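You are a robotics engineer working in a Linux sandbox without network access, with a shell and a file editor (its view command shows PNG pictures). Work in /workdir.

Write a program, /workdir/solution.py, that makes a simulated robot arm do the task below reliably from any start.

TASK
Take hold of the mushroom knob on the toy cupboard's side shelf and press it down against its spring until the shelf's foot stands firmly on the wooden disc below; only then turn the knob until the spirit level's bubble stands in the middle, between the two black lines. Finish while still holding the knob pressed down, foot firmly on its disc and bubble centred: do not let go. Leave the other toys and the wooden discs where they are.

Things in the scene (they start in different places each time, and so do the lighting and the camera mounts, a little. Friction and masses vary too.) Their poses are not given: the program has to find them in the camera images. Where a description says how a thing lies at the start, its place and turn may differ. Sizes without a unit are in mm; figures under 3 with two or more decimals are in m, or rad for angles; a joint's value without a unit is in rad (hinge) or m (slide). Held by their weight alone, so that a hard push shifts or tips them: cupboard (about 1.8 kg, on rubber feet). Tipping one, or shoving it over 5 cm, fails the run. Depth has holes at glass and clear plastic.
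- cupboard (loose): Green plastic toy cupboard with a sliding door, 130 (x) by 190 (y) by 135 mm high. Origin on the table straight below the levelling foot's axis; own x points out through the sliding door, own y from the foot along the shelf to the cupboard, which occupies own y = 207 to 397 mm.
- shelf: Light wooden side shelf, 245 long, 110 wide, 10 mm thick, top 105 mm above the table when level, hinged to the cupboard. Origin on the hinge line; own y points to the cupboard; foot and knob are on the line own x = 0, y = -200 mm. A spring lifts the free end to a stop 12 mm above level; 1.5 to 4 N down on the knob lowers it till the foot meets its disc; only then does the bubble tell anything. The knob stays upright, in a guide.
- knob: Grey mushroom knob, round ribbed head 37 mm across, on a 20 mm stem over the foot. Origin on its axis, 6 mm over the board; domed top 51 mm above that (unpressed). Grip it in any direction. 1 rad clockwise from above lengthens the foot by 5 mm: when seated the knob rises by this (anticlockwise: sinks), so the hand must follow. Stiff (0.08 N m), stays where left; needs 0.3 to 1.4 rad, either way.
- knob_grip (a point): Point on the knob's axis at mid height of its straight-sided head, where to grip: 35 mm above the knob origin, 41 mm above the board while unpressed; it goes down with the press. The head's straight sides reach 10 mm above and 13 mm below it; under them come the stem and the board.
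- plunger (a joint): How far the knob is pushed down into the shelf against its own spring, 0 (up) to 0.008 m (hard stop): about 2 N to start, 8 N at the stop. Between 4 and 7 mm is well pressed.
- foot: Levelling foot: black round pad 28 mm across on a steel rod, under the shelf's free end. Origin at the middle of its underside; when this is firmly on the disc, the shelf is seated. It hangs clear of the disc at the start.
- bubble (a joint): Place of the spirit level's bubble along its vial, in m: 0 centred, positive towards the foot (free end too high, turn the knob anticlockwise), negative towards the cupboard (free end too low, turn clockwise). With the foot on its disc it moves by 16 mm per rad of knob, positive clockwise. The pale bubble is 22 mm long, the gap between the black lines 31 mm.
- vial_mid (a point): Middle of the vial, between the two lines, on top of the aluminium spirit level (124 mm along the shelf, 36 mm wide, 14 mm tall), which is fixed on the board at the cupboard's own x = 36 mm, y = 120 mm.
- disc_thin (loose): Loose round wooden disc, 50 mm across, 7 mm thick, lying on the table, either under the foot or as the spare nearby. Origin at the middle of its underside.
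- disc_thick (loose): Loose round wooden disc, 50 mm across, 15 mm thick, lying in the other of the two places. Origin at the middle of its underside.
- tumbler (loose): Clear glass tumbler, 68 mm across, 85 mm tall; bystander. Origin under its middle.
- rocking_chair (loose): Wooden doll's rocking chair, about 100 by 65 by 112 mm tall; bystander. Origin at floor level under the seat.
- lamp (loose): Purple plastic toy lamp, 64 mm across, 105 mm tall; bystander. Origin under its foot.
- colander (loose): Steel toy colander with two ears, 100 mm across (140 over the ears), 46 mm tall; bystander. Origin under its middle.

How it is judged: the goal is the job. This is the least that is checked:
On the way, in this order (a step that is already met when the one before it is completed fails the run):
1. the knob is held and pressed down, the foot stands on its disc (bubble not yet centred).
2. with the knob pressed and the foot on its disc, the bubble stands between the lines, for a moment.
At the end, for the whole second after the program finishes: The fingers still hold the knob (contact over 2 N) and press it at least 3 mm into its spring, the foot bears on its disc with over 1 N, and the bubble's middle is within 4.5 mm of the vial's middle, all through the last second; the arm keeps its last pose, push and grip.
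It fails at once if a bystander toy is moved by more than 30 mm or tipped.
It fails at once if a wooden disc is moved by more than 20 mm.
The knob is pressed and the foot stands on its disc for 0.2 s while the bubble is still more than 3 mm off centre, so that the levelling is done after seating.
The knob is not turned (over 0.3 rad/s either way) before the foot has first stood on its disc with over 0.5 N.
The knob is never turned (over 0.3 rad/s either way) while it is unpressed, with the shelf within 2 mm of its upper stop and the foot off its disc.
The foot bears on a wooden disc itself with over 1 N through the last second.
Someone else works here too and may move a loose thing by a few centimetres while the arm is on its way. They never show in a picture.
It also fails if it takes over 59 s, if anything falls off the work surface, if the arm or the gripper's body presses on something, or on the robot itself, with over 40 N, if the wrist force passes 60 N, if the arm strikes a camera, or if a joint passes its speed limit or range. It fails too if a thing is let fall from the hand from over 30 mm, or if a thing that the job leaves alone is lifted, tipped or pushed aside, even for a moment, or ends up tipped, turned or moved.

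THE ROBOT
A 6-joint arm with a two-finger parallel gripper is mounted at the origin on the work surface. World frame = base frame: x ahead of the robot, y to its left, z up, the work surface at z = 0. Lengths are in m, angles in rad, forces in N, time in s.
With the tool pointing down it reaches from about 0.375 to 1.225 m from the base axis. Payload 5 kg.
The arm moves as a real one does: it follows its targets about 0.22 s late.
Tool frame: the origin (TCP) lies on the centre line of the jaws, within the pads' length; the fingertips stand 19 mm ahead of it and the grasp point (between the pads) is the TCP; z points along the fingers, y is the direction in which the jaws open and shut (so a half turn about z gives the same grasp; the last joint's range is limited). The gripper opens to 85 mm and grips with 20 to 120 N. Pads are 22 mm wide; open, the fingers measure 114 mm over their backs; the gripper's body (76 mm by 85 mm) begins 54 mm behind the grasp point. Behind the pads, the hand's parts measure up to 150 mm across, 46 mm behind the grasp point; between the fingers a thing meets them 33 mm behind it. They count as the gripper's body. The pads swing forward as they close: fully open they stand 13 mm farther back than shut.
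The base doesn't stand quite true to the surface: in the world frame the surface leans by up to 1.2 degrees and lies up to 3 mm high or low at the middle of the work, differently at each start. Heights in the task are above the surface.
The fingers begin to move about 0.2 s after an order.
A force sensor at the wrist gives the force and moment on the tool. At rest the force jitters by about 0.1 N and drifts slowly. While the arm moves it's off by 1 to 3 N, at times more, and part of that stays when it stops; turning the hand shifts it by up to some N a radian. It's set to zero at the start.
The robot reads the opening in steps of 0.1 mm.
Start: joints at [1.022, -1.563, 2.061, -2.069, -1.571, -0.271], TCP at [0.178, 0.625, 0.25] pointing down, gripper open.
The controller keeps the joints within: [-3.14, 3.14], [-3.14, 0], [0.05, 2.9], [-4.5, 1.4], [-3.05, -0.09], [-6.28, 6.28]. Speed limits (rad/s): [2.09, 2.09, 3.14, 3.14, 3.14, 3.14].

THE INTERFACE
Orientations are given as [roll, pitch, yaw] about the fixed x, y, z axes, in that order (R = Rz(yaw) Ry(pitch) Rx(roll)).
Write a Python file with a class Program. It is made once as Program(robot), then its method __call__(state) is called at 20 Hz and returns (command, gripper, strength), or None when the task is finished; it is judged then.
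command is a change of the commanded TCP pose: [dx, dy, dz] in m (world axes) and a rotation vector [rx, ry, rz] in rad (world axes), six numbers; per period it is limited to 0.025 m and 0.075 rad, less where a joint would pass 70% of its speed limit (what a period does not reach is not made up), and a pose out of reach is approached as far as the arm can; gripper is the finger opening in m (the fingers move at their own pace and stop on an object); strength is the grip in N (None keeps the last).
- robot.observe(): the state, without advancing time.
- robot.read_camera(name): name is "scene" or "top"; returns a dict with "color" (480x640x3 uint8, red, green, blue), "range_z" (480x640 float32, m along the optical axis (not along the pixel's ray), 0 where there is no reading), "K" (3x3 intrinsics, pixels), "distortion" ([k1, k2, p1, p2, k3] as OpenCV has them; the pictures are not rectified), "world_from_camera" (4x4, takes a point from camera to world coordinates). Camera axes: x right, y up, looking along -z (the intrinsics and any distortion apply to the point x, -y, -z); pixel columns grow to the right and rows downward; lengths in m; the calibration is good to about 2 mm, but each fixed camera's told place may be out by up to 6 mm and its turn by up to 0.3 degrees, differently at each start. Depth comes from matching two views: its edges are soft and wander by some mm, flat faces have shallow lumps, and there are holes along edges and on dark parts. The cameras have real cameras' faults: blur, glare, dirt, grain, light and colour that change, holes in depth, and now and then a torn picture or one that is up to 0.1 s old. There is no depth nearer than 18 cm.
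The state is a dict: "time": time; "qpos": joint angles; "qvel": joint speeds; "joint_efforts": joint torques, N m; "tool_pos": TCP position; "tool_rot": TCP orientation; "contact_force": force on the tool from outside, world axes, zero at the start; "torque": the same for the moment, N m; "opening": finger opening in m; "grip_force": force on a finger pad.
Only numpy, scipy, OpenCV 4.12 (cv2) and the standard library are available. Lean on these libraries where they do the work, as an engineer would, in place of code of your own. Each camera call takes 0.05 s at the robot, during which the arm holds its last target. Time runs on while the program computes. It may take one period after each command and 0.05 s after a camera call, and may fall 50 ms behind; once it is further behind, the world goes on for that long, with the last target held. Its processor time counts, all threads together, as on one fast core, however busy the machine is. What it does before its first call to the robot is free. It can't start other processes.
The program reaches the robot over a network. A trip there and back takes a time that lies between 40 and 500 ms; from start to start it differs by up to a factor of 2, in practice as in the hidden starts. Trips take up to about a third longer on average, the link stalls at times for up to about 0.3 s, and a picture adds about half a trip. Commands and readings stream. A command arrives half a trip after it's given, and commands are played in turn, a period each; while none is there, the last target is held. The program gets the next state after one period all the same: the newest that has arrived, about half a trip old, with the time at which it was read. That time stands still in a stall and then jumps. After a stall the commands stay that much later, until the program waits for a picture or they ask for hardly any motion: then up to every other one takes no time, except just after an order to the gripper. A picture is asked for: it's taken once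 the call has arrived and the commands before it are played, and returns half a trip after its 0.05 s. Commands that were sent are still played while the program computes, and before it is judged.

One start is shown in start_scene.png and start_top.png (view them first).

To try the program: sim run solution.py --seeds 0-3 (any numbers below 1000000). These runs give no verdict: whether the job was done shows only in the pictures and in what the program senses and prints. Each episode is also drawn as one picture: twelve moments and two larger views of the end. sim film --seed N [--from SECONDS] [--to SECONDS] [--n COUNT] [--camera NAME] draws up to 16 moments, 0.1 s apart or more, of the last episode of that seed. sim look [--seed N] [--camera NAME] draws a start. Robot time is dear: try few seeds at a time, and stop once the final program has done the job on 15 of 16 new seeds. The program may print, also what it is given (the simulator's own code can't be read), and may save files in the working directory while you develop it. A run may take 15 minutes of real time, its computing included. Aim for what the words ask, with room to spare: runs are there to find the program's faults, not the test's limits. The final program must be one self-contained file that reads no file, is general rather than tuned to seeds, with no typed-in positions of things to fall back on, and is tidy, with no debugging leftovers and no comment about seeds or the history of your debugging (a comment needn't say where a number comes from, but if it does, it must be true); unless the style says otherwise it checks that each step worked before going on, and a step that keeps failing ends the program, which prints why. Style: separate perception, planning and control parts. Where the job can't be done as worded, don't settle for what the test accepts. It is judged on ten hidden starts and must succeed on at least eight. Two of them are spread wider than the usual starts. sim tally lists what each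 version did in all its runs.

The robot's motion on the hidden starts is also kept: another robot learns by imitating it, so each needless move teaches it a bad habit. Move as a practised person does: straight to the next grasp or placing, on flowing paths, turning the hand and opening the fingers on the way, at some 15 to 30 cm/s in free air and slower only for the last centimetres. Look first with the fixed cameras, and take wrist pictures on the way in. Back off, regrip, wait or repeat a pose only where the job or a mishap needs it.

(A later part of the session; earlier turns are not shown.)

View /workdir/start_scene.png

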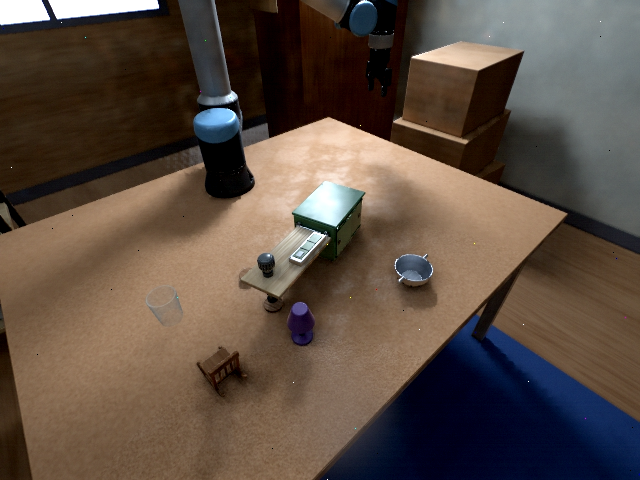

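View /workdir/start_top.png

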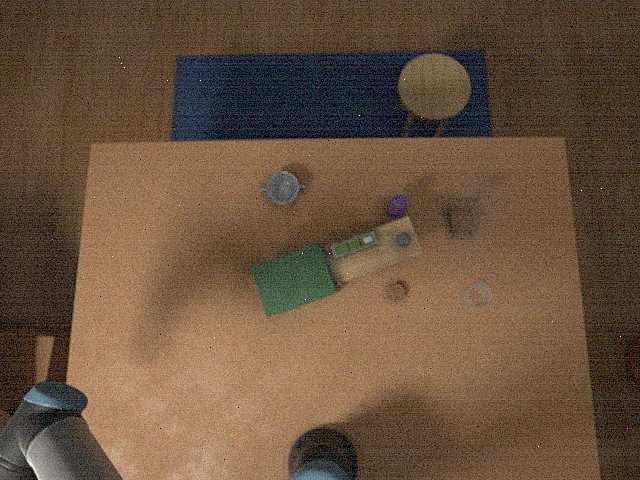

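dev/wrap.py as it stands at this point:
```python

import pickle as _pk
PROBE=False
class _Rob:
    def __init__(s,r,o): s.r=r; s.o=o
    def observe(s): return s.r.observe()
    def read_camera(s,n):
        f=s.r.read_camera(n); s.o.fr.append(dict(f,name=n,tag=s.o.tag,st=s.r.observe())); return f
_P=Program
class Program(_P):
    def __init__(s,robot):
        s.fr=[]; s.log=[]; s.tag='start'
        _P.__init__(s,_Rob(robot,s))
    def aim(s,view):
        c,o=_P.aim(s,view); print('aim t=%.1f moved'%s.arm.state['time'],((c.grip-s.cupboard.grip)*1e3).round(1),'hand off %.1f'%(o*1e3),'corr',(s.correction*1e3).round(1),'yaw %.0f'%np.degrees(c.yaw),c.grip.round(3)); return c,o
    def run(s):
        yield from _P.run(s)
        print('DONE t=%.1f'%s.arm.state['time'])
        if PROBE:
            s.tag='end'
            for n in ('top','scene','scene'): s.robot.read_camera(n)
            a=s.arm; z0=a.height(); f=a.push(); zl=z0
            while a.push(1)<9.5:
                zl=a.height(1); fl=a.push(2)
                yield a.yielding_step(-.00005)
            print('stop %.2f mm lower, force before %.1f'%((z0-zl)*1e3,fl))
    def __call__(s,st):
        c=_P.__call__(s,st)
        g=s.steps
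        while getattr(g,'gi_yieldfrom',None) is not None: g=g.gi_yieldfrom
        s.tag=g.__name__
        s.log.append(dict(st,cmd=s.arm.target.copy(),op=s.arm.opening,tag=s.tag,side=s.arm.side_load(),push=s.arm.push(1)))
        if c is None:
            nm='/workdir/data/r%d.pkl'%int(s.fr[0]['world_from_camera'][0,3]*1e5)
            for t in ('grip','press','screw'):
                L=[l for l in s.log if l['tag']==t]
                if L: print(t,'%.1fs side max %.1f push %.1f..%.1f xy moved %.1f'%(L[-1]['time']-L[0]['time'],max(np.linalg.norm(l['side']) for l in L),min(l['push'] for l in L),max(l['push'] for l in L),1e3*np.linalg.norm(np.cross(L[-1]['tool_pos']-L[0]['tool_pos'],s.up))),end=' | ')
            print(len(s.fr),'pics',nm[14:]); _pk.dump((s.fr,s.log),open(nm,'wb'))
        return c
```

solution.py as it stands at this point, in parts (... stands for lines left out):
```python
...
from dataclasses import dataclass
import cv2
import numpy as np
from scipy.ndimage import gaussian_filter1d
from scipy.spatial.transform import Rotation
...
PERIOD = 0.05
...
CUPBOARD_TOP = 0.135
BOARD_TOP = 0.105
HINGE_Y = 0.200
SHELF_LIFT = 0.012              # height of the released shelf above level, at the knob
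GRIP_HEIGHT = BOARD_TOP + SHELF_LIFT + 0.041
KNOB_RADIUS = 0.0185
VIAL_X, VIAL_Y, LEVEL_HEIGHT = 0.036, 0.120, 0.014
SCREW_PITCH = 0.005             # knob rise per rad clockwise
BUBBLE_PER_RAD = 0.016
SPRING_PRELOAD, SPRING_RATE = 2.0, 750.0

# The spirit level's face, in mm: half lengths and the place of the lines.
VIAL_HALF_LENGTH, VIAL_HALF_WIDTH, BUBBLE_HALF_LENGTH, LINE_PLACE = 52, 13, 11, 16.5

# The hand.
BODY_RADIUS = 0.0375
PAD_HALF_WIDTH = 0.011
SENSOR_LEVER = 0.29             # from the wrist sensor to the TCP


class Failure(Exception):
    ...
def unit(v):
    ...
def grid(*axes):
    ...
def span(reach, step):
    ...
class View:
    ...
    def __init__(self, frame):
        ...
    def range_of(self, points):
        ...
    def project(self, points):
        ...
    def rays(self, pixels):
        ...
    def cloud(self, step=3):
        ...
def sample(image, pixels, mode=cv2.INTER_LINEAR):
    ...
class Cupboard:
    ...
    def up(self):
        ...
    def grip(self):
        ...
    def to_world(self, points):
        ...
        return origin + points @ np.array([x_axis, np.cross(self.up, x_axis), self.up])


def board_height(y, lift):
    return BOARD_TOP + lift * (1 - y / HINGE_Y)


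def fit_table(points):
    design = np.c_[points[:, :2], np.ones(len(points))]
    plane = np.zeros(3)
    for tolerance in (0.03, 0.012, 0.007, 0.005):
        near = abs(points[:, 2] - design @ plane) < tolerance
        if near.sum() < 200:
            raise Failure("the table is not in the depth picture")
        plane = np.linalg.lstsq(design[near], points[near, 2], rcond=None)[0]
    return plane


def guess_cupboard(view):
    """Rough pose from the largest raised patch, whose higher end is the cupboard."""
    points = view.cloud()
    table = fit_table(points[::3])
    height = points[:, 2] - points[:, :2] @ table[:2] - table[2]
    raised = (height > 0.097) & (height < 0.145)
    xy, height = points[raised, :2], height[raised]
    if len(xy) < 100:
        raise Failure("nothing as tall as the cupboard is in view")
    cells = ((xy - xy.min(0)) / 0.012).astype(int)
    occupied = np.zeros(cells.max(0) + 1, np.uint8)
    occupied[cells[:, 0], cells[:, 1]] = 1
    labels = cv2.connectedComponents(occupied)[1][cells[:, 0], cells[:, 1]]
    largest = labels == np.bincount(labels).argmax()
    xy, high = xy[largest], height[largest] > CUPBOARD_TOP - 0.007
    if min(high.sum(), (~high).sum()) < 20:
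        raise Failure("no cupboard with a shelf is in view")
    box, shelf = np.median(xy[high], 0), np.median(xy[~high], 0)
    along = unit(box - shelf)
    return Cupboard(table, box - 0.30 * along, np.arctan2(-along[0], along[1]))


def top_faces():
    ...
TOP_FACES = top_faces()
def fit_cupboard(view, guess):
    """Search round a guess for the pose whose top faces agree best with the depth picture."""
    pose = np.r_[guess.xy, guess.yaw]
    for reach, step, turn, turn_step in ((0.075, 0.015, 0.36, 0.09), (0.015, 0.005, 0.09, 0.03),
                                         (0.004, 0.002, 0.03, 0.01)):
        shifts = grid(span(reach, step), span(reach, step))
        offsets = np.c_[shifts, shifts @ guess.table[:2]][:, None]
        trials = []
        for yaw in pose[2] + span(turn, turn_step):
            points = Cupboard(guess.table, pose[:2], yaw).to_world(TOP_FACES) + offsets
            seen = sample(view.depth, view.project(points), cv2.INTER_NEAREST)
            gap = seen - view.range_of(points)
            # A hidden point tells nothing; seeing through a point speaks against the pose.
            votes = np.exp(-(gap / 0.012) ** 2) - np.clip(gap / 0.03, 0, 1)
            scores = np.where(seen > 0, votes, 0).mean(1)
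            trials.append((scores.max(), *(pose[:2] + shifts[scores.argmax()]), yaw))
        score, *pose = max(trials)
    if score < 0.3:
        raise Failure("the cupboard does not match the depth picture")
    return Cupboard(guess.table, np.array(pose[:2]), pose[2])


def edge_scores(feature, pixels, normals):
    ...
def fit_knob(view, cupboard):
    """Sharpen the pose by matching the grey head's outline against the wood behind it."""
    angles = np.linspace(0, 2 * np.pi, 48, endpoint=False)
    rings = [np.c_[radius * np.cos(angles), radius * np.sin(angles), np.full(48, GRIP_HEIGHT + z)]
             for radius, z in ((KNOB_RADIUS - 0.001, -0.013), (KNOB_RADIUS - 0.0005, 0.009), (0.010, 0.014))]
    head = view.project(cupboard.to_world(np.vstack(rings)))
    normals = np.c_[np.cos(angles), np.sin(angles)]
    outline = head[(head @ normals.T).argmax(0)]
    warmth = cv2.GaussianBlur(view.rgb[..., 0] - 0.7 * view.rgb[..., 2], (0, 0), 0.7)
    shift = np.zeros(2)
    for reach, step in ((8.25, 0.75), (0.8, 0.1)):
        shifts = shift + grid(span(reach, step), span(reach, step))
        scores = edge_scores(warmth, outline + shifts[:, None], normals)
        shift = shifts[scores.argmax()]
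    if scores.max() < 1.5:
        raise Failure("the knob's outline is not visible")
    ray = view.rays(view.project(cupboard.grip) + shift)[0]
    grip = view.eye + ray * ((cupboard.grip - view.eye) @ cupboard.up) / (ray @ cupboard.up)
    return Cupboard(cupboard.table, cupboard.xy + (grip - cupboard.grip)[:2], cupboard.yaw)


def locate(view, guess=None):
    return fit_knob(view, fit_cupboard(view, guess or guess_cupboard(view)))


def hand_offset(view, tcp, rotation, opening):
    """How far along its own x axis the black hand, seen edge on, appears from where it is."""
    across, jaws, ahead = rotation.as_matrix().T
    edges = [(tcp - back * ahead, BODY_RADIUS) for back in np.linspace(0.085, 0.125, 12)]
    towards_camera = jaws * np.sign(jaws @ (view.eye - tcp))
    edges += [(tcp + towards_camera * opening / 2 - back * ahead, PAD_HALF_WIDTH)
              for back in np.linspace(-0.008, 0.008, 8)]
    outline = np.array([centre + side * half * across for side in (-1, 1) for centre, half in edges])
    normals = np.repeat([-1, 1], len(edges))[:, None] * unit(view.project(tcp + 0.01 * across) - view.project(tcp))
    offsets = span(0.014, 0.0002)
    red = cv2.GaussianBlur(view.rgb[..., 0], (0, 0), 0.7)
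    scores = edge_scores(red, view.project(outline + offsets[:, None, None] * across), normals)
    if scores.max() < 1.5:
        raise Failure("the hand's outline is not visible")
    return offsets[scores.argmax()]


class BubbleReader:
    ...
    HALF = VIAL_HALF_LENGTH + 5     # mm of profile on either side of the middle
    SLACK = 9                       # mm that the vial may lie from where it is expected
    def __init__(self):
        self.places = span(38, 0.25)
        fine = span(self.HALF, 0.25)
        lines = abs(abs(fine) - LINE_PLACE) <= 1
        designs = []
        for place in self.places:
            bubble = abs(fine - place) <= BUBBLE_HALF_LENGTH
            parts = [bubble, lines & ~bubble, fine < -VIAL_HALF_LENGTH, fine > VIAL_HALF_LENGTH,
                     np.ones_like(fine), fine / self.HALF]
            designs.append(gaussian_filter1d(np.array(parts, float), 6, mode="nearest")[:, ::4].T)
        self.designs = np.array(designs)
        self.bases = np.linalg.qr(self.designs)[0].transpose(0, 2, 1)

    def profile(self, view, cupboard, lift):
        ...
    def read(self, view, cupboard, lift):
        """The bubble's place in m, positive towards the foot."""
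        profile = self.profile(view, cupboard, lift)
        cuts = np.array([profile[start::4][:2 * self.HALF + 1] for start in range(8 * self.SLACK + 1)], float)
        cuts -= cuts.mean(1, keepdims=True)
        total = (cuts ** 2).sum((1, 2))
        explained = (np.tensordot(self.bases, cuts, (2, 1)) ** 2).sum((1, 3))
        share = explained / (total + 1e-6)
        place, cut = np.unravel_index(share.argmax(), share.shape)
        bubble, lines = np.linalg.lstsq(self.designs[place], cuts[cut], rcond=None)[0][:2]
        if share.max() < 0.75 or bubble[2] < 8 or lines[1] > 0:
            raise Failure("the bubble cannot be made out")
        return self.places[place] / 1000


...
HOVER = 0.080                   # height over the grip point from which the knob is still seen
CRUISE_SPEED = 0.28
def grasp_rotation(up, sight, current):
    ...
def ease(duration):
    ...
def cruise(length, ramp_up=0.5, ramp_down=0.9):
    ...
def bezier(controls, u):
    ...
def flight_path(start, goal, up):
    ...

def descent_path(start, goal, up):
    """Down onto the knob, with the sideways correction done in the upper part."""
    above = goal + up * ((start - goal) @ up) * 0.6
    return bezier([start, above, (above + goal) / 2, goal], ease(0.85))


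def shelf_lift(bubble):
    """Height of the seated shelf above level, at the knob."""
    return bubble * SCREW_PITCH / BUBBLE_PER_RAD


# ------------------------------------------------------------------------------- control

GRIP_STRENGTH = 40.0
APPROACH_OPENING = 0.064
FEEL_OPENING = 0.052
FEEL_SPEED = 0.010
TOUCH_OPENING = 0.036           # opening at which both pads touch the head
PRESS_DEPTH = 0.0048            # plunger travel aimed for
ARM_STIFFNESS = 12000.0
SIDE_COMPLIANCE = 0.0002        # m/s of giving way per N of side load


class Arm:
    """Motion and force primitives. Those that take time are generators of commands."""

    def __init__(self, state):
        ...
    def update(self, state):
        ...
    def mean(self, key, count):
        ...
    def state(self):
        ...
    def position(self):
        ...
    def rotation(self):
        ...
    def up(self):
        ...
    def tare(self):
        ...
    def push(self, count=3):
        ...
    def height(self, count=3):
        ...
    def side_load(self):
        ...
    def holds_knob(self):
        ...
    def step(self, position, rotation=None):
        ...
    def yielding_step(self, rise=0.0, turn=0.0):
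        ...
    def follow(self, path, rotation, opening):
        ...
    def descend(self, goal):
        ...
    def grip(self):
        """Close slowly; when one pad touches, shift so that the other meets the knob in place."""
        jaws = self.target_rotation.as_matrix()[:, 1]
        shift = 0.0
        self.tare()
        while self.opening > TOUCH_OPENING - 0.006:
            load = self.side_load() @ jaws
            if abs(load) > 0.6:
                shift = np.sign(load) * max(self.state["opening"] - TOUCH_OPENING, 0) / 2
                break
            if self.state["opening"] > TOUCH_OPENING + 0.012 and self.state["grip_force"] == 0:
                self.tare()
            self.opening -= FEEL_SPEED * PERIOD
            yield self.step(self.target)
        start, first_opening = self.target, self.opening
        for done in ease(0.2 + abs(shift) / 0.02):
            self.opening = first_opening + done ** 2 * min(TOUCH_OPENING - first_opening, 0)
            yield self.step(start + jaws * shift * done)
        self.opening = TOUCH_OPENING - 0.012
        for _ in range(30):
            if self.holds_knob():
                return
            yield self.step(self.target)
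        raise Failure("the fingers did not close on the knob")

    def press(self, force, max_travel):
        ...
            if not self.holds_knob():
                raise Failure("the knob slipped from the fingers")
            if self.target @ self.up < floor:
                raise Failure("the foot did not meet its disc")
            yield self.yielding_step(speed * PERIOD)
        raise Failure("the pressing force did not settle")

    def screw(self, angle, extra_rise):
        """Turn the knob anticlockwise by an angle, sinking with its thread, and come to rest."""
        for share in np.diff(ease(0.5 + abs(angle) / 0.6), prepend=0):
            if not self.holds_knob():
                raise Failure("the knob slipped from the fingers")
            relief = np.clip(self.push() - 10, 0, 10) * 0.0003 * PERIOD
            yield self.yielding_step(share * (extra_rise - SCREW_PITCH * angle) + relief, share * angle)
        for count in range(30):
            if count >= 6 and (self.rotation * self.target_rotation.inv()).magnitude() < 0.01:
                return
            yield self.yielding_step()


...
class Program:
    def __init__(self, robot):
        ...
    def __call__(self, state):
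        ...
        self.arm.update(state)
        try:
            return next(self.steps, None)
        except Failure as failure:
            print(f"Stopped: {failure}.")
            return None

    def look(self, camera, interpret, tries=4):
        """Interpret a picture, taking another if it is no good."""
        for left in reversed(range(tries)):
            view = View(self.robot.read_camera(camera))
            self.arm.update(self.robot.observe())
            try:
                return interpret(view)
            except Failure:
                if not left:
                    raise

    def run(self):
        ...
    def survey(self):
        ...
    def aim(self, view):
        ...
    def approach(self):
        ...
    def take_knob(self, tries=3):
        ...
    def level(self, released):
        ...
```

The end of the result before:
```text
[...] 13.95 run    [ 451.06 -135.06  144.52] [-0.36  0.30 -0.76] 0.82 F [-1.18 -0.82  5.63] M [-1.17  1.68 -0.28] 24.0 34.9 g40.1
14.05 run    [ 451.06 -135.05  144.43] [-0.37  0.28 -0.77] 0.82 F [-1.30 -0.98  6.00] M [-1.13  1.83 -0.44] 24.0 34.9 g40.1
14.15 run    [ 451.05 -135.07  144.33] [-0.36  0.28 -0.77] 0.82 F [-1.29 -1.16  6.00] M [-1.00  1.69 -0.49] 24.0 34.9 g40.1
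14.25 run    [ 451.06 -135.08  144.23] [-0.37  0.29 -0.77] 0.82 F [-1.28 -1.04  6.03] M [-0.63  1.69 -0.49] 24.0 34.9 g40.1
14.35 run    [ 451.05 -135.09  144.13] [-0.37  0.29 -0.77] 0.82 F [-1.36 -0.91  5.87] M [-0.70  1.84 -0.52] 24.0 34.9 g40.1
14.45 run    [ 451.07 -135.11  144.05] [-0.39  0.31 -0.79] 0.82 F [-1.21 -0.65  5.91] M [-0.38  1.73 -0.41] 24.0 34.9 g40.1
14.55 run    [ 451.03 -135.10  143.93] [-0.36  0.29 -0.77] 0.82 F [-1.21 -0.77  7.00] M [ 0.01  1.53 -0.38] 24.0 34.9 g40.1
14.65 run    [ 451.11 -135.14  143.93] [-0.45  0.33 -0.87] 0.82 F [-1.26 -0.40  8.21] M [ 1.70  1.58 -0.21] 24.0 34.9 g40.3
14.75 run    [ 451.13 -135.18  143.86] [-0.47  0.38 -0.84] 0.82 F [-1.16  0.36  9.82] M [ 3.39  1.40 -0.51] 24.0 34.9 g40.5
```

```bash
cd /workdir; cat solution.py dev/wrap.py > dev/w.py; cat >> dev/w.py <<'E'
def _lv(s,released):
    for k in range(2):
        for i in range(7):
            b=s.look('scene' if i<6 else 'top',lambda v:s.bubble_reader.read(v,s.cupboard,0)); print('%.2f b %.2f z %.2f F %.1f'%(s.arm.state['time'],b*1e3,(released-s.arm.height(1))*1e3,s.arm.push(1)))
        if k==0: yield from s.arm.screw(b/.016,0)
Program.level=_lv
E
sim run dev/w.py --seeds 21
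cat > dev/t4.py <<'E'
import sys; sys.path.insert(0,'.')
from solution import *
import pickle
for p in sys.argv[1:]:
    fr=pickle.load(open(p,'rb'))[0]; c=locate(View(fr[0])); print(p,(c.to_world(np.array([0,0,0.]))-c.to_world(np.array([0,.2,0])))[2]*1e3)
E
python3 dev/t4.py data/r*.pkl
```

```text
seed 21: ran (15.03 s, 0.29 s of it while the program computed)
  peaks (forces smoothed over 0.04 s; joint_speed as a share of its limit): {'wrist_N': 6.09, 'joint_speed': 0.32}
  printed:
    aim t=4.3 moved [ 0.2 -0.3 -0. ] hand off 1.2 corr [7.5 0.9 1.9] yaw -26 [ 0.443 -0.128  0.161]
    9.82 b -7.50 z 19.96 F 5.5
    10.07 b -7.25 z 19.98 F 5.5
    10.22 b -7.50 z 19.96 F 5.6
    10.39 b -7.25 z 19.98 F 5.5
    10.56 b -7.25 z 19.99 F 5.7
    10.72 b -7.25 z 19.98 F 5.5
    10.88 b -6.00 z 19.99 F 5.6
    12.50 b 0.50 z 18.17 F 5.5
    12.67 b 0.75 z 18.16 F 5.5
    12.82 b 0.75 z 18.16 F 5.7
    12.99 b 0.75 z 18.17 F 5.7
    13.16 b 0.75 z 18.18 F 5.7
    13.32 b 0.75 z 18.15 F 5.4
    13.48 b 1.00 z 18.16 F 5.4
    DONE t=13.5
    grip 1.6s side max 2.8 push -0.5..1.6 xy moved 4.5 | press 2.4s side max 2.0 push 1.4..5.4 xy moved 0.5 | screw 2.6s side max 2.4 push 5.0..6.1 xy moved 0.4 | 17 pics r44541.pkl
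seed 21 drawn, picture: /workdir/pics/film_10_21.png
1 run
data/r38831.pkl 0.8260142164150601
data/r40601.pkl 1.741788753820972
data/r40916.pkl -2.259783279225787
data/r44541.pkl 2.259291677450699
```

```bash
cd /workdir; cat > dev/v6.py <<'E'
import sys; sys.path.insert(0,'.')
from solution import *
import pickle
B=BubbleReader(); ims=[]
for p,i,lift in [('r44541',3,-.002),('r44541',9,-.002),('r44541',11,0),('r40916',3,.0047),('r40601',3,.006),('r38831',3,.003)]:
    fr,log=pickle.load(open('data/%s.pkl'%p,'rb')); f=fr[i]; c=locate(View(fr[f['name']=='scene'])); v=View(f)
    profile=B.profile(v,c,lift)
    cuts = np.array([profile[start::4][:2 * B.HALF + 1] for start in range(8 * B.SLACK + 1)], float); m=cuts.mean(1, keepdims=True); cuts-=m
    share=(np.tensordot(B.bases, cuts, (2, 1)) ** 2).sum((1, 3))/(cuts ** 2).sum((1, 2)); pl,cut=np.unravel_index(share.argmax(), share.shape)
    fit=B.designs[pl]@np.linalg.lstsq(B.designs[pl], cuts[cut], rcond=None)[0]+m[cut]
    im=np.full((270,920,3),255,np.uint8)
    for ch,col in enumerate([(0,0,255),(0,160,0),(255,0,0)]):
        cv2.polylines(im,[np.c_[np.arange(115)*8,265-(cuts[cut]+m[cut])[:,ch]].astype(np.int32)],False,col,2); cv2.polylines(im,[np.c_[np.arange(115)*8,265-fit[:,ch]].astype(np.int32)],False,col,1)
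    x,y=np.meshgrid(VIAL_X+np.arange(-160,160)/8000,VIAL_Y-(np.arange(920)/8-57+cut/4-9)/1000,indexing='ij')
    face=sample(v.rgb,v.project(c.to_world(np.dstack([x,y,board_height(y,lift)+LEVEL_HEIGHT]))),cv2.INTER_NEAREST)[...,::-1].astype(np.uint8)
    cv2.putText(im,'%s %s b %.2f c %.2f share %.3f'%(p,f['name'],B.places[pl],cut/4-9,share.max()),(5,20),0,.6,(0,0,0),2); ims.append(np.vstack([face,im]))
cv2.imwrite('dev/v.png',np.vstack([np.hstack(ims[i:i+2]) for i in (0,2,4)]))
E
python3 dev/v6.py
```

View /workdir/dev/v.png

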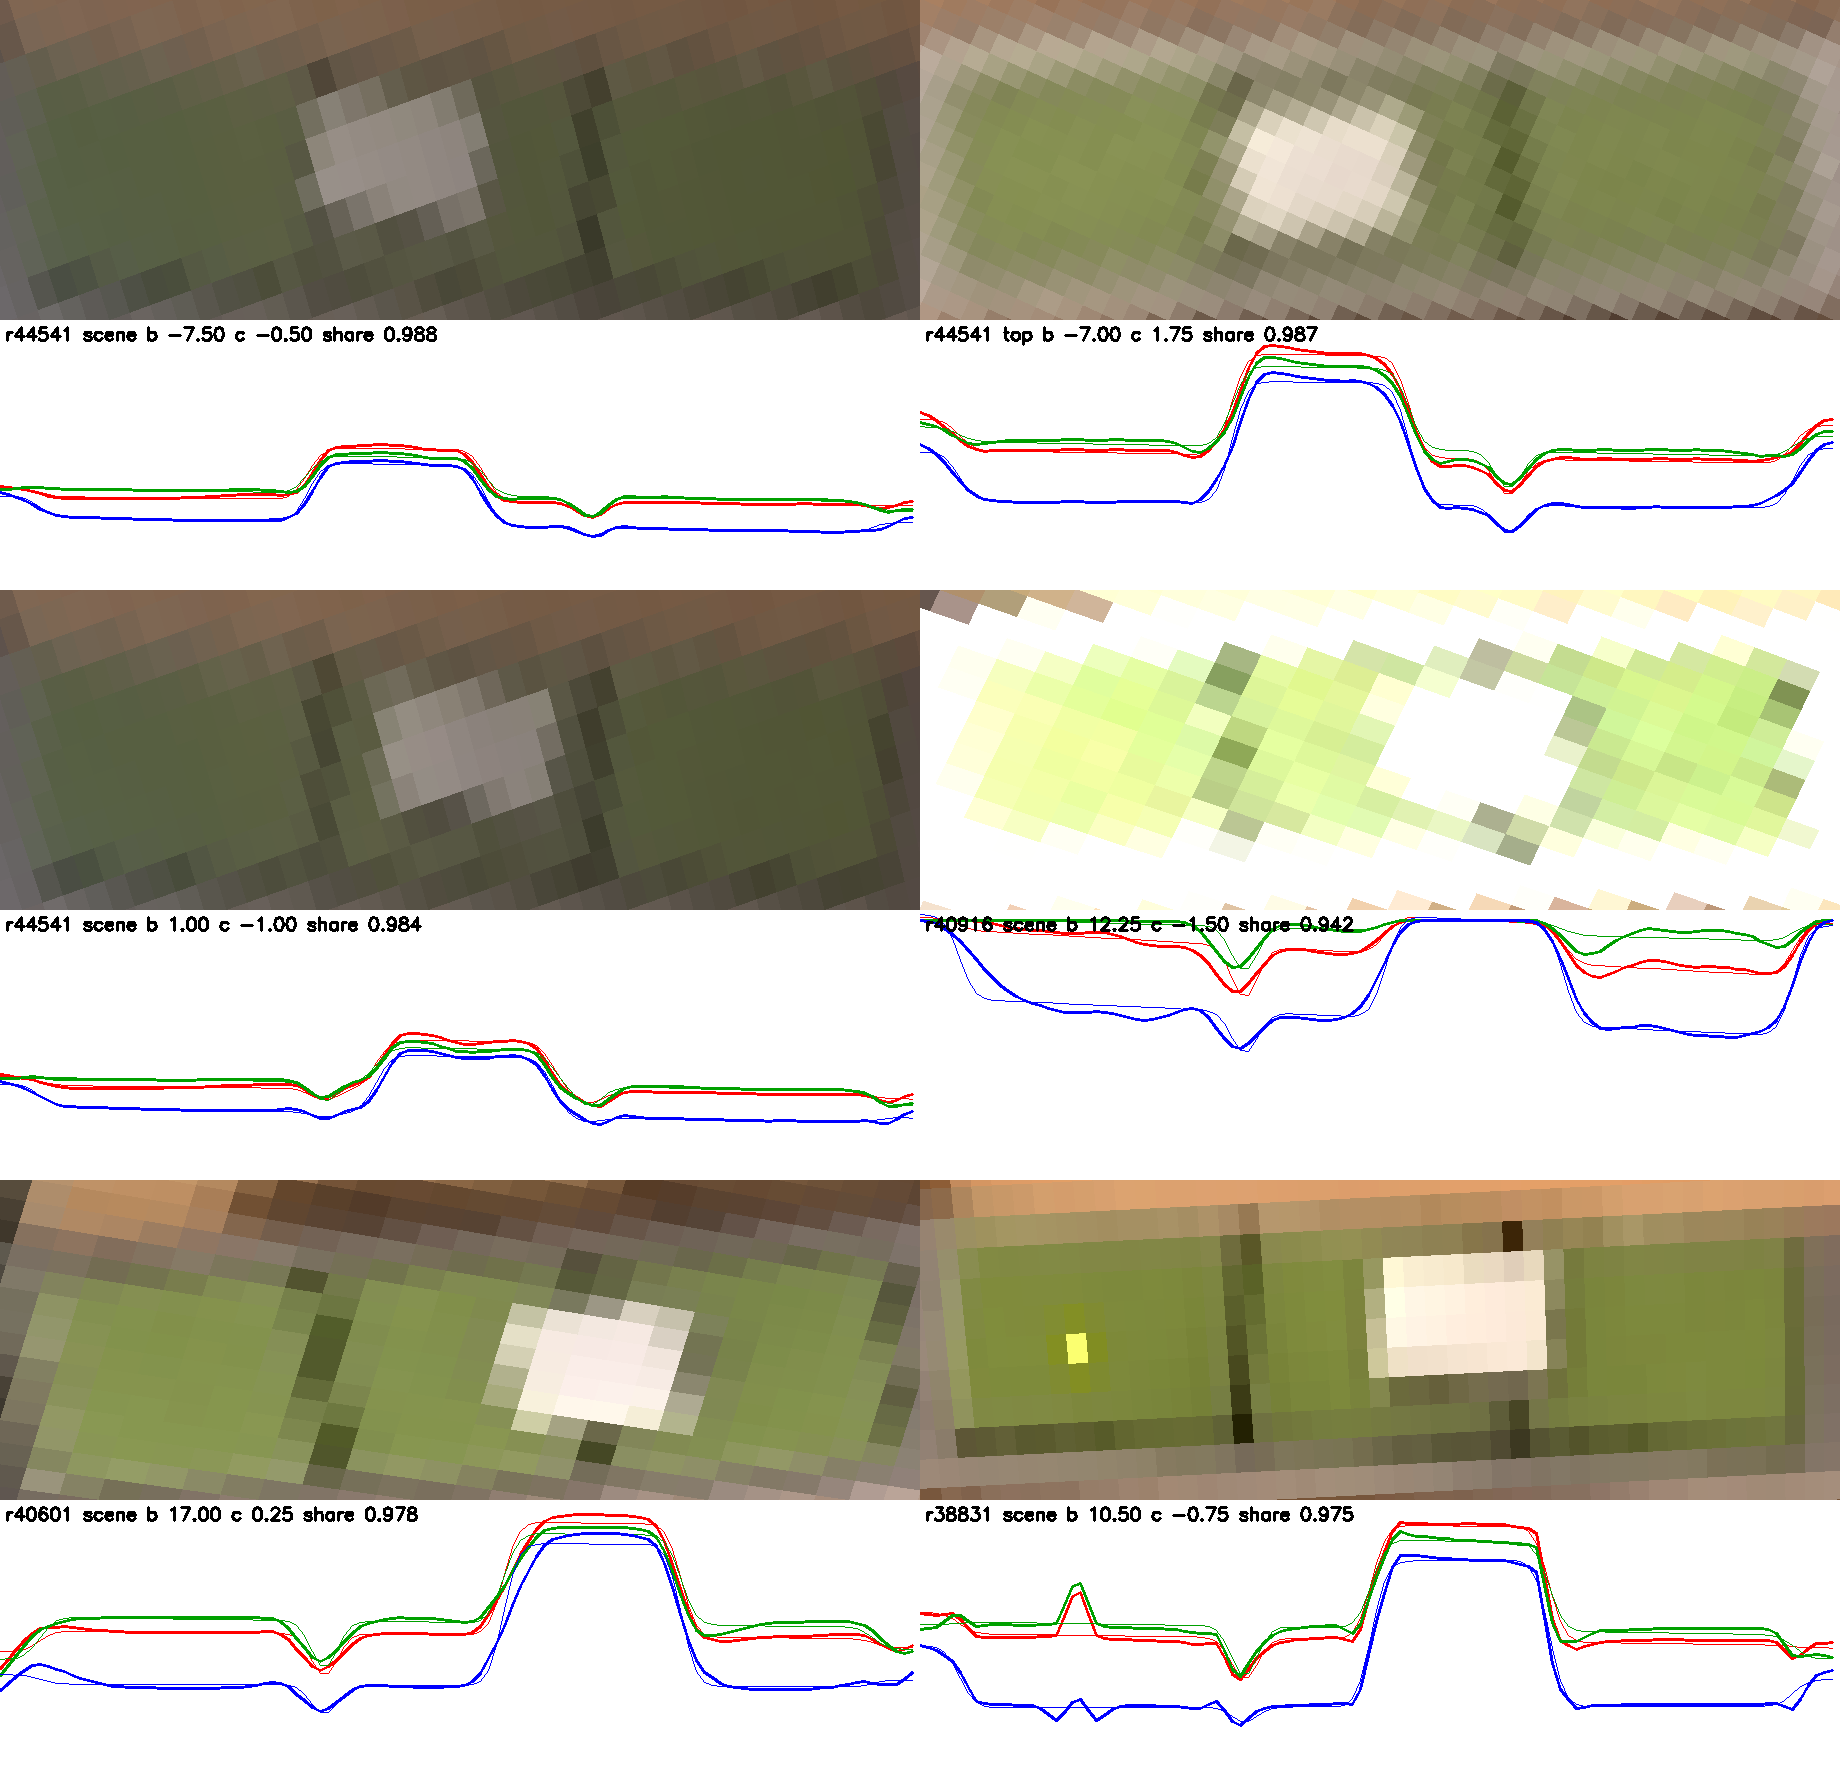

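```bash
cd /workdir; python3 - <<'E'
s=open('solution.py').read()
def rep(a,b):
    global s
    assert s.count(a)==1,a
    s=s.replace(a,b)
rep("= 52, 13, 11, 16.5\n","= 52, 13, 11, 17\nBUBBLE_RELIEF = 0.0012          # the bubble stands about this far (m) above the lines\n")
rep("LINE_PLACE) <= 1\n","LINE_PLACE) <= 1.5\n")
rep("span(38, 0.25)","span(40, 0.25)")
rep('''        """The bubble's place in m, positive towards the foot."""
''','''        """The bubble's place in m, positive towards the foot, on a shelf about `lift` above level."""
''')
rep('''        if share.max() < 0.75 or bubble[2] < 8 or lines[1] > 0:
            raise Failure("the bubble cannot be made out")
        return self.places[place] / 1000
''','''        middle, nearer_foot = cupboard.to_world(np.array([[VIAL_X, y, BOARD_TOP + LEVEL_HEIGHT]
                                                          for y in (VIAL_Y, 0.0)]))
        sight = view.eye - middle
        reading = self.places[place] / 1000 + BUBBLE_RELIEF * (sight @ unit(nearer_foot - middle)) / sight[2]
        # A poor fit counts only if it agrees with the shelf's height.
        plausible = abs(shelf_lift(reading) - lift) < 0.002
        if share.max() < (0.8 if plausible else 0.92) or bubble[2] < 8 or lines[1] > 0:
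            raise Failure("the bubble cannot be made out")
        return reading
''')
a=s.index("def shelf_lift"); b=s.index("# ---",a); blk=s[a:b]; s=s[:a]+s[b:]
rep("def fit_table(",blk+"def fit_table(")
rep("FEEL_SPEED = 0.010","FEEL_SPEED = 0.009")
rep("if abs(load) > 0.6:","if abs(load) > 0.4 and self.state[\"grip_force\"] > 0.1:")
rep('''self.state["grip_force"] == 0:''','''self.state["grip_force"] < 0.05:''')
rep('''        for done in ease(0.2 + abs(shift) / 0.02):
            self.opening = first_opening + done ** 2 * min(TOUCH_OPENING - first_opening, 0)
            yield self.step(start + jaws * shift * done)
''','''        for done in np.linspace(0, 1, 5 + int(abs(shift) / 0.001))[1:]:
            self.opening = first_opening + done ** 2 * min(TOUCH_OPENING - first_opening, 0)
            yield self.step(start + jaws * shift * (1 - (1 - done) ** 3))
''')
a=s.index("    def look(self")
s=s[:a]+'''    def look(self, cameras, interpret):
        """Try the cameras in turn until a picture can be interpreted."""
        for camera in cameras:
            view = View(self.robot.read_camera(camera))
            self.arm.update(self.robot.observe())
            try:
                return interpret(view, camera)
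            except Failure as failure:
                reason = failure
        raise reason

    def run(self):
        self.survey()
        yield from self.take_knob()
        released = self.arm.height(1)
        yield from self.arm.press(PRESS_FORCE, max_travel=0.032)
        yield from self.level(released)

    def survey(self):
        """Find the cupboard with both cameras; their mean evens out the errors of their mounts."""
        self.cupboard, self.eye = self.look(["scene"] * 4, lambda view, _: (locate(view), view.eye))

        def confirm(view, _):
            cupboard = locate(view, Cupboard(fit_table(view.cloud(6)), self.cupboard.xy, self.cupboard.yaw))
            if np.linalg.norm(cupboard.grip - self.cupboard.grip) > 0.028:
                raise Failure("the cameras disagree about the knob")
            return cupboard

        try:
            from_top = self.look(["top"] * 2, confirm)
        except Failure as failure:
            print(f"Going by the scene camera alone: {failure}.")
            from_top = self.cupboard
        self.top_table, self.top_shift = from_top.table, from_top.xy - self.cupboard.xy
        self.up = unit(from_top.up + self.cupboard.up)
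        self.correction = (from_top.grip - self.cupboard.grip) / 2

    def aim(self, view, _):
        """The cupboard and the camera's sideways error, from a picture with the hand in it."""
        arm = self.arm
        cupboard = fit_cupboard(view, self.cupboard)
        try:
            cupboard = fit_knob(view, cupboard)
        except Failure:
            # A knob that has been moved may be behind the fingers: the rough pose says where to go.
            if np.linalg.norm(cupboard.xy - self.cupboard.xy) < 0.02:
                raise
        return cupboard, hand_offset(view, arm.position, arm.rotation, arm.state["opening"])

    def approach(self):
        """Go over the knob and look again, following it if it has been moved. Returns the grip point."""
        arm = self.arm
        for _ in range(5):
            expected = self.cupboard.grip
            rotation = grasp_rotation(self.up, self.eye - expected, arm.target_rotation)
            hover = expected + self.correction + HOVER * self.up
            distance = np.linalg.norm(hover - arm.target)
            if distance > 0.15:
                path = flight_path(arm.target, hover, self.up)
            else:
                path = bezier([arm.target, hover], ease(0.4 + distance / 0.15))
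            yield from arm.follow(np.r_[path, [hover] * 2], rotation, APPROACH_OPENING)
            self.cupboard, offset = self.look(["scene"] * 4, self.aim)
            if np.linalg.norm(self.cupboard.grip - expected) < 0.006:
                across = rotation.as_matrix()[:, 0]
                return self.cupboard.grip + self.correction - across * (offset + self.correction @ across)
        raise Failure("the knob is never where it was last seen")

    def take_knob(self, tries=3):
        arm = self.arm
        for left in reversed(range(tries)):
            grip = yield from self.approach()
            try:
                yield from arm.descend(grip)
                yield from arm.grip()
                return
            except Failure as failure:
                print(f"Missed the knob: {failure}.")
                arm.opening = APPROACH_OPENING
                path = bezier([arm.target, grip + HOVER * self.up], np.r_[np.zeros(6), ease(0.8)])
                yield from arm.follow(path, arm.target_rotation, APPROACH_OPENING)
                if not left:
                    raise

    def read_bubble(self, cameras, lift):
        poses = {"scene": self.cupboard,
                 "top": Cupboard(self.top_table, self.cupboard.xy + self.top_shift, self.cupboard.yaw)}
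        return self.look(cameras, lambda view, camera: self.bubble_reader.read(view, poses[camera], lift))

    def level(self, released):
        """Turn the pressed knob until the bubble stands in the middle."""
        arm = self.arm
        travel = released - arm.height()
        bubble = self.read_bubble(["scene", "top"] * 4, SHELF_LIFT + PRESS_DEPTH - travel)
        # The bubble tells the shelf's share of the travel, which checks the force sensor.
        depth = travel - SHELF_LIFT + shelf_lift(bubble)
        deepen = np.clip(MIN_PRESS_DEPTH - depth, 0, 0.002)
        print(f"Seated: bubble at {1000 * bubble:+.1f} mm, knob pressed {1000 * depth:.1f} mm.")
        for _ in range(4):
            push = arm.push(5) + SPRING_RATE * deepen
            yield from arm.screw(bubble / BUBBLE_PER_RAD, deepen)
            deepen = 0.0
            try:
                bubble = self.read_bubble(["scene", "top", "scene"], 0.0)
            except Failure:
                # Had the knob not turned with the hand, its spring would now push differently.
                if abs(arm.push(5) - push) > 1.5:
                    raise Failure("the bubble is hidden and the knob may have slipped") from None
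                print("The hand hides the bubble; it was centred by the screw's pitch.")
                break
            if abs(bubble) < BUBBLE_TOLERANCE:
                print(f"Levelled: bubble at {1000 * bubble:+.1f} mm.")
                break
        else:
            raise Failure("the bubble does not come to the middle")
        if not arm.holds_knob() or arm.push(5) < PRESS_FORCE - 1.5:
            raise Failure("the knob is no longer held firmly down")
        print(f"Holding the knob down with {arm.push(5):.1f} N.")
'''
rep("PRESS_DEPTH = 0.0048            # plunger travel aimed for\n","""PRESS_DEPTH = 0.0048            # plunger travel aimed for; the knob meets a hard stop near 6 mm
MIN_PRESS_DEPTH = 0.0042
PRESS_FORCE = SPRING_PRELOAD + SPRING_RATE * PRESS_DEPTH
BUBBLE_TOLERANCE = 0.0018
""")
rep("def screw(self, angle, extra_rise):","def screw(self, angle, deepen):")
rep("share * (extra_rise - SCREW_PITCH * angle) + relief","relief - share * (SCREW_PITCH * angle + deepen)")
rep('''    box, shelf = np.median(xy[high], 0), np.median(xy[~high], 0)
''','''    box, shelf = np.median(xy[high], 0), np.median(xy[~high], 0)
''')
open('solution.py','w').write(s)
w=open('dev/wrap.py').read().replace("def aim(s,view):","def aim(s,view,_):").replace("_P.aim(s,view)","_P.aim(s,view,_)")
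open('dev/wrap.py','w').write(w)
E
cat > dev/t5.py <<'E'
import sys; sys.path.insert(0,'.')
import solution; from solution import *
import pickle,glob
# guess error + fit scores on all saved frames
src=open('solution.py').read().replace("    if score < 0.3:","    S.append(score)\n    if score < 0.3:").replace("    if scores.max() < 1.5:","    S.append(scores.max())\n    if scores.max() < 1.5:")
S=[]; exec(src)
for p in sorted(glob.glob('data/[pr]*.pkl')):
    fr=pickle.load(open(p,'rb')); 
    if p[5]=='r': fr=fr[0]
    for f in fr[:2]:
        v=View(f); S.clear(); g=guess_cupboard(v); d=fit_cupboard(v,g); c=fit_knob(v,d)
        print(p,f['name'],'guess',((g.xy-c.xy)*1e3).round(),np.degrees(g.yaw-c.yaw).round(),'depth',((d.xy-c.xy)*1e3).round(),np.round(S,2),end=' ')
        if f['name']=='scene' and p[5]=='r':
            S.clear(); h=fr[2]; v=View(h); locate(v,c); st=h['st']; o=hand_offset(v,st['tool_pos'],Rotation.from_euler('xyz',st['tool_rot']),st['opening']); print('hover',np.round(S,2),end='')
        print()
E
python3 dev/t5.py
```

```text
data/p0_897.pkl top guess [6. 1.] 1.0 depth [1. 4.] [0.59 5.72] 
data/p0_897.pkl scene guess [ 33. -12.] 3.0 depth [11. -4.] [0.73 6.53] 
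data/p1_893.pkl top guess [8. 0.] 1.0 depth [5. 0.] [0.65 5.62] 
data/p1_893.pkl scene guess [ 45. -13.] 7.0 depth [10. -3.] [0.74 7.35] 
data/p2_890.pkl top guess [9. 4.] 3.0 depth [-3.  0.] [0.62 4.73] 
data/p2_890.pkl scene guess [34. -9.] 5.0 depth [ 5. -1.] [0.77 6.88] 
data/p3_895.pkl top guess [10. -3.] 1.0 depth [ 2. -1.] [0.68 6.02] 
data/p3_895.pkl scene guess [ 41. -10.] 5.0 depth [ 6. -3.] [0.7  5.74] 
data/r38831.pkl top guess [ 5. -9.] 2.0 depth [3. 1.] [0.63 4.79] 
data/r38831.pkl scene guess [ 23. -16.] 3.0 depth [ 8. -6.] [0.78 7.27] hover [0.8  7.18 3.53]
data/r40601.pkl top guess [8. 6.] 2.0 depth [-1.  1.] [0.67 5.85] 
data/r40601.pkl scene guess [32. -3.] 3.0 depth [ 5. -3.] [0.67 6.1 ] hover [0.52 6.1  7.08]
data/r40916.pkl top guess [9. 4.] 3.0 depth [-3.  0.] [0.62 4.73] 
data/r40916.pkl scene guess [34. -9.] 5.0 depth [ 5. -1.] [0.77 6.88] hover [0.68 6.4  6.48]
data/r44541.pkl top guess [ 5. -5.] 1.0 depth [ 2. -2.] [0.74 5.32] 
data/r44541.pkl scene guess [ 25. -20.] 3.0 depth [13. -3.] [0.77 5.13] hover [0.74 5.02 2.02]
```

```bash
cd /workdir; python3 - <<'E'
s=open('solution.py').read()
a=s.index("    def survey"); b=s.index("    def aim")
s=s[:a]+'''    def survey(self):
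        """Find the cupboard with both cameras; their mean evens out the errors of their mounts."""
        try:
            from_top = self.look(["top"] * 3, lambda view, _: locate(view))
        except Failure as failure:
            print(f"Going by the scene camera alone: {failure}.")
            from_top = None
        self.cupboard, self.eye = self.look(["scene"] * 4, lambda view, _: (locate(view, from_top), view.eye))
        if from_top is None or np.linalg.norm(from_top.grip - self.cupboard.grip) > 0.028:
            from_top = self.cupboard
        self.top_table, self.top_shift = from_top.table, from_top.xy - self.cupboard.xy
        self.up = unit(from_top.up + self.cupboard.up)
        self.correction = (from_top.grip - self.cupboard.grip) / 2

'''+s[b:]
a=s.index("def locate"); b=s.index("def hand_offset")
s=s[:a]+'''def locate(view, hint=None):
    """The cupboard's pose in one view, starting from another camera's result if there is one."""
    points = view.cloud()
    table = fit_table(points[::3])
    guess = Cupboard(table, hint.xy, hint.yaw) if hint else guess_cupboard(points, table)
    return fit_knob(view, fit_cupboard(view, guess))


'''+s[b:]
s=s.replace('''def guess_cupboard(view):
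    """Rough pose from the largest raised patch, whose higher end is the cupboard."""
    points = view.cloud()
    table = fit_table(points[::3])
''','''def guess_cupboard(points, table):
    """Rough pose from the largest raised patch, whose higher end is the cupboard."""
''')
open('solution.py','w').write(s)
E
cat > dev/v7.py <<'E'
import sys; sys.path.insert(0,'.')
import pickle
src=open('solution.py').read().replace("    if scores.max() < 1.5:\n        raise Failure(\"the hand","    S[:]=[outline,across,scores]\n    if scores.max() < -1.5:\n        raise Failure(\"the hand")
S=[]; exec(src); ims=[]
for p in sys.argv[1:]:
    h=[f for f in pickle.load(open(p,'rb'))[0] if f['tag']=='follow'][-1]; v=View(h); st=h['st']
    o=hand_offset(v,st['tool_pos'],Rotation.from_euler('xyz',st['tool_rot']),st['opening'])
    u0=v.project(st['tool_pos']).astype(int)-[38,65]
    im=h['color'][u0[1]:u0[1]+105,u0[0]:u0[0]+76,::-1]; im=cv2.resize(((im/im.max())**.6*255).astype(np.uint8),None,fx=5,fy=5,interpolation=cv2.INTER_CUBIC)
    for q in (v.project(S[0]+o*S[1])-u0+.5)*5: cv2.circle(im,tuple(q.astype(int).tolist()),1,(0,255,0),-1)
    cv2.polylines(im,[np.c_[np.arange(len(S[2]))*2,520-S[2]*12].astype(np.int32)],False,(255,0,0),1)
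    cv2.putText(im,'%s %.1f %.1f'%(p[5:],o*1e3,S[2].max()),(5,20),0,.6,(255,255,0),2); ims.append(im)
while len(ims)%5: ims.append(im*0)
cv2.imwrite('dev/v.png',np.vstack([np.hstack(ims[i:i+5]) for i in range(0,len(ims),5)]))
E
cat solution.py dev/wrap.py | sed 's/^PROBE=False/PROBE=True/' > dev/w.py; sim run dev/w.py --seeds 30-35;  python3 dev/v7.py data/r*.pkl
```

View /workdir/dev/v.png

```text
seed 30: ran (16.48 s)
  peaks (forces smoothed over 0.04 s; joint_speed as a share of its limit): {'wrist_N': 14.11, 'joint_speed': 0.25}
  printed:
    aim t=4.8 moved [-0.  -0.2  0. ] hand off 4.4 corr [-1.3 -2.7 -0.1] yaw 18 [ 0.622 -0.165  0.155]
    Seated: bubble at +14.4 mm, knob pressed 5.3 mm.
    Levelled: bubble at +0.2 mm.
    Holding the knob down with 5.3 N.
    DONE t=12.7
    stop 1.17 mm lower, force before 9.1
    grip 1.9s side max 3.9 push -0.7..1.8 xy moved 3.6 | press 1.7s side max 1.1 push 1.3..5.5 xy moved 0.3 | screw 2.5s side max 2.0 push 3.9..6.5 xy moved 0.4 | 8 pics r38687.pkl
seed 31: ran (17.33 s)
  peaks (forces smoothed over 0.04 s; joint_speed as a share of its limit): {'wrist_N': 13.48, 'joint_speed': 0.25}
  printed:
    aim t=4.5 moved [0.1 0.  0. ] hand off -1.8 corr [4.3 1.6 1.1] yaw 17 [ 0.636 -0.113  0.164]
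    Seated: bubble at +12.5 mm, knob pressed 4.9 mm.
    Levelled: bubble at +0.8 mm.
    Holding the knob down with 5.5 N.
    DONE t=14.1
    stop 0.82 mm lower, force before 8.8
    grip 2.3s side max 2.8 push -0.2..1.9 xy moved 0.7 | press 2.1s side max 1.3 push 1.6..5.4 xy moved 0.3 | screw 3.6s side max 1.3 push 4.8..6.6 xy moved 0.4 | 9 pics r37769.pkl
seed 32: ran (14.95 s)
  peaks (forces smoothed over 0.04 s; joint_speed as a share of its limit): {'wrist_N': 13.69, 'joint_speed': 0.27}
  printed:
    aim t=3.8 moved [ 0.4 -0.1  0. ] hand off -1.2 corr [2.2 3.3 1.7] yaw 13 [0.516 0.053 0.16 ]
    Seated: bubble at +9.4 mm, knob pressed 4.0 mm.
    Levelled: bubble at +0.9 mm.
    Holding the knob down with 5.6 N.
    DONE t=11.7
    stop 0.86 mm lower, force before 8.4
    grip 1.4s side max 3.8 push -0.3..1.9 xy moved 6.5 | press 1.7s side max 1.0 push 1.8..5.5 xy moved 0.2 | screw 3.1s side max 1.6 push 4.5..6.3 xy moved 0.5 | 9 pics r40540.pkl
seed 33: ran (17.39 s)
  peaks (forces smoothed over 0.04 s; joint_speed as a share of its limit): {'wrist_N': 12.86, 'joint_speed': 0.24}
  printed:
    aim t=4.2 moved [-0.   0.3 -0. ] hand off 0.6 corr [ 2.4 -1.5 -0.4] yaw 22 [0.621 0.002 0.153]
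    Seated: bubble at -15.3 mm, knob pressed 5.7 mm.
    Levelled: bubble at +1.5 mm.
    Holding the knob down with 5.3 N.
    DONE t=14.1
    stop 0.74 mm lower, force before 8.7
    grip 2.0s side max 5.5 push -0.3..1.9 xy moved 3.7 | press 3.6s side max 1.8 push 1.4..5.5 xy moved 0.7 | screw 2.6s side max 1.1 push 4.5..6.7 xy moved 0.1 | 8 pics r44102.pkl
seed 34: ran (18.41 s)
  peaks (forces smoothed over 0.04 s; joint_speed as a share of its limit): {'wrist_N': 6.15, 'joint_speed': 0.33}
  printed:
    aim t=4.2 moved [ 2.4 -1.5 -0. ] hand off 1.2 corr [-0.2 -1.7 -3.6] yaw 11 [ 0.443 -0.067  0.16 ]
    Seated: bubble at -8.0 mm, knob pressed 5.3 mm.
    Stopped: the bubble does not come to the middle.
    grip 2.1s side max 2.2 push -0.2..1.4 xy moved 2.2 | press 2.8s side max 1.7 push 1.4..5.6 xy moved 0.4 | screw 6.3s side max 2.4 push 4.5..6.3 xy moved 0.6 | 8 pics r40788.pkl
seed 35: ran (14.67 s)
  peaks (forces smoothed over 0.04 s; joint_speed as a share of its limit): {'wrist_N': 13.92, 'joint_speed': 0.26}
  printed:
    aim t=4.1 moved [-0.3 -0.1  0. ] hand off -2.2 corr [-2.   4.  -0.5] yaw 28 [ 0.57  -0.012  0.162]
    Seated: bubble at +8.4 mm, knob pressed 5.0 mm.
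    Levelled: bubble at +1.7 mm.
    Holding the knob down with 5.4 N.
    DONE t=11.4
    stop 0.95 mm lower, force before 8.7
    grip 2.0s side max 2.9 push -0.2..1.4 xy moved 3.1 | press 1.8s side max 1.1 push 1.3..5.6 xy moved 0.3 | screw 1.8s side max 1.3 push 4.8..6.0 xy moved 0.2 | 8 pics r42171.pkl
seed 30 drawn, picture: /workdir/pics/film_16_30.png
seed 31 drawn, picture: /workdir/pics/film_16_31.png
seed 32 drawn, picture: /workdir/pics/film_16_32.png
seed 33 drawn, picture: /workdir/pics/film_16_33.png
seed 34 drawn, picture: /workdir/pics/film_16_34.png
seed 35 drawn, picture: /workdir/pics/film_16_35.png
6 run
```

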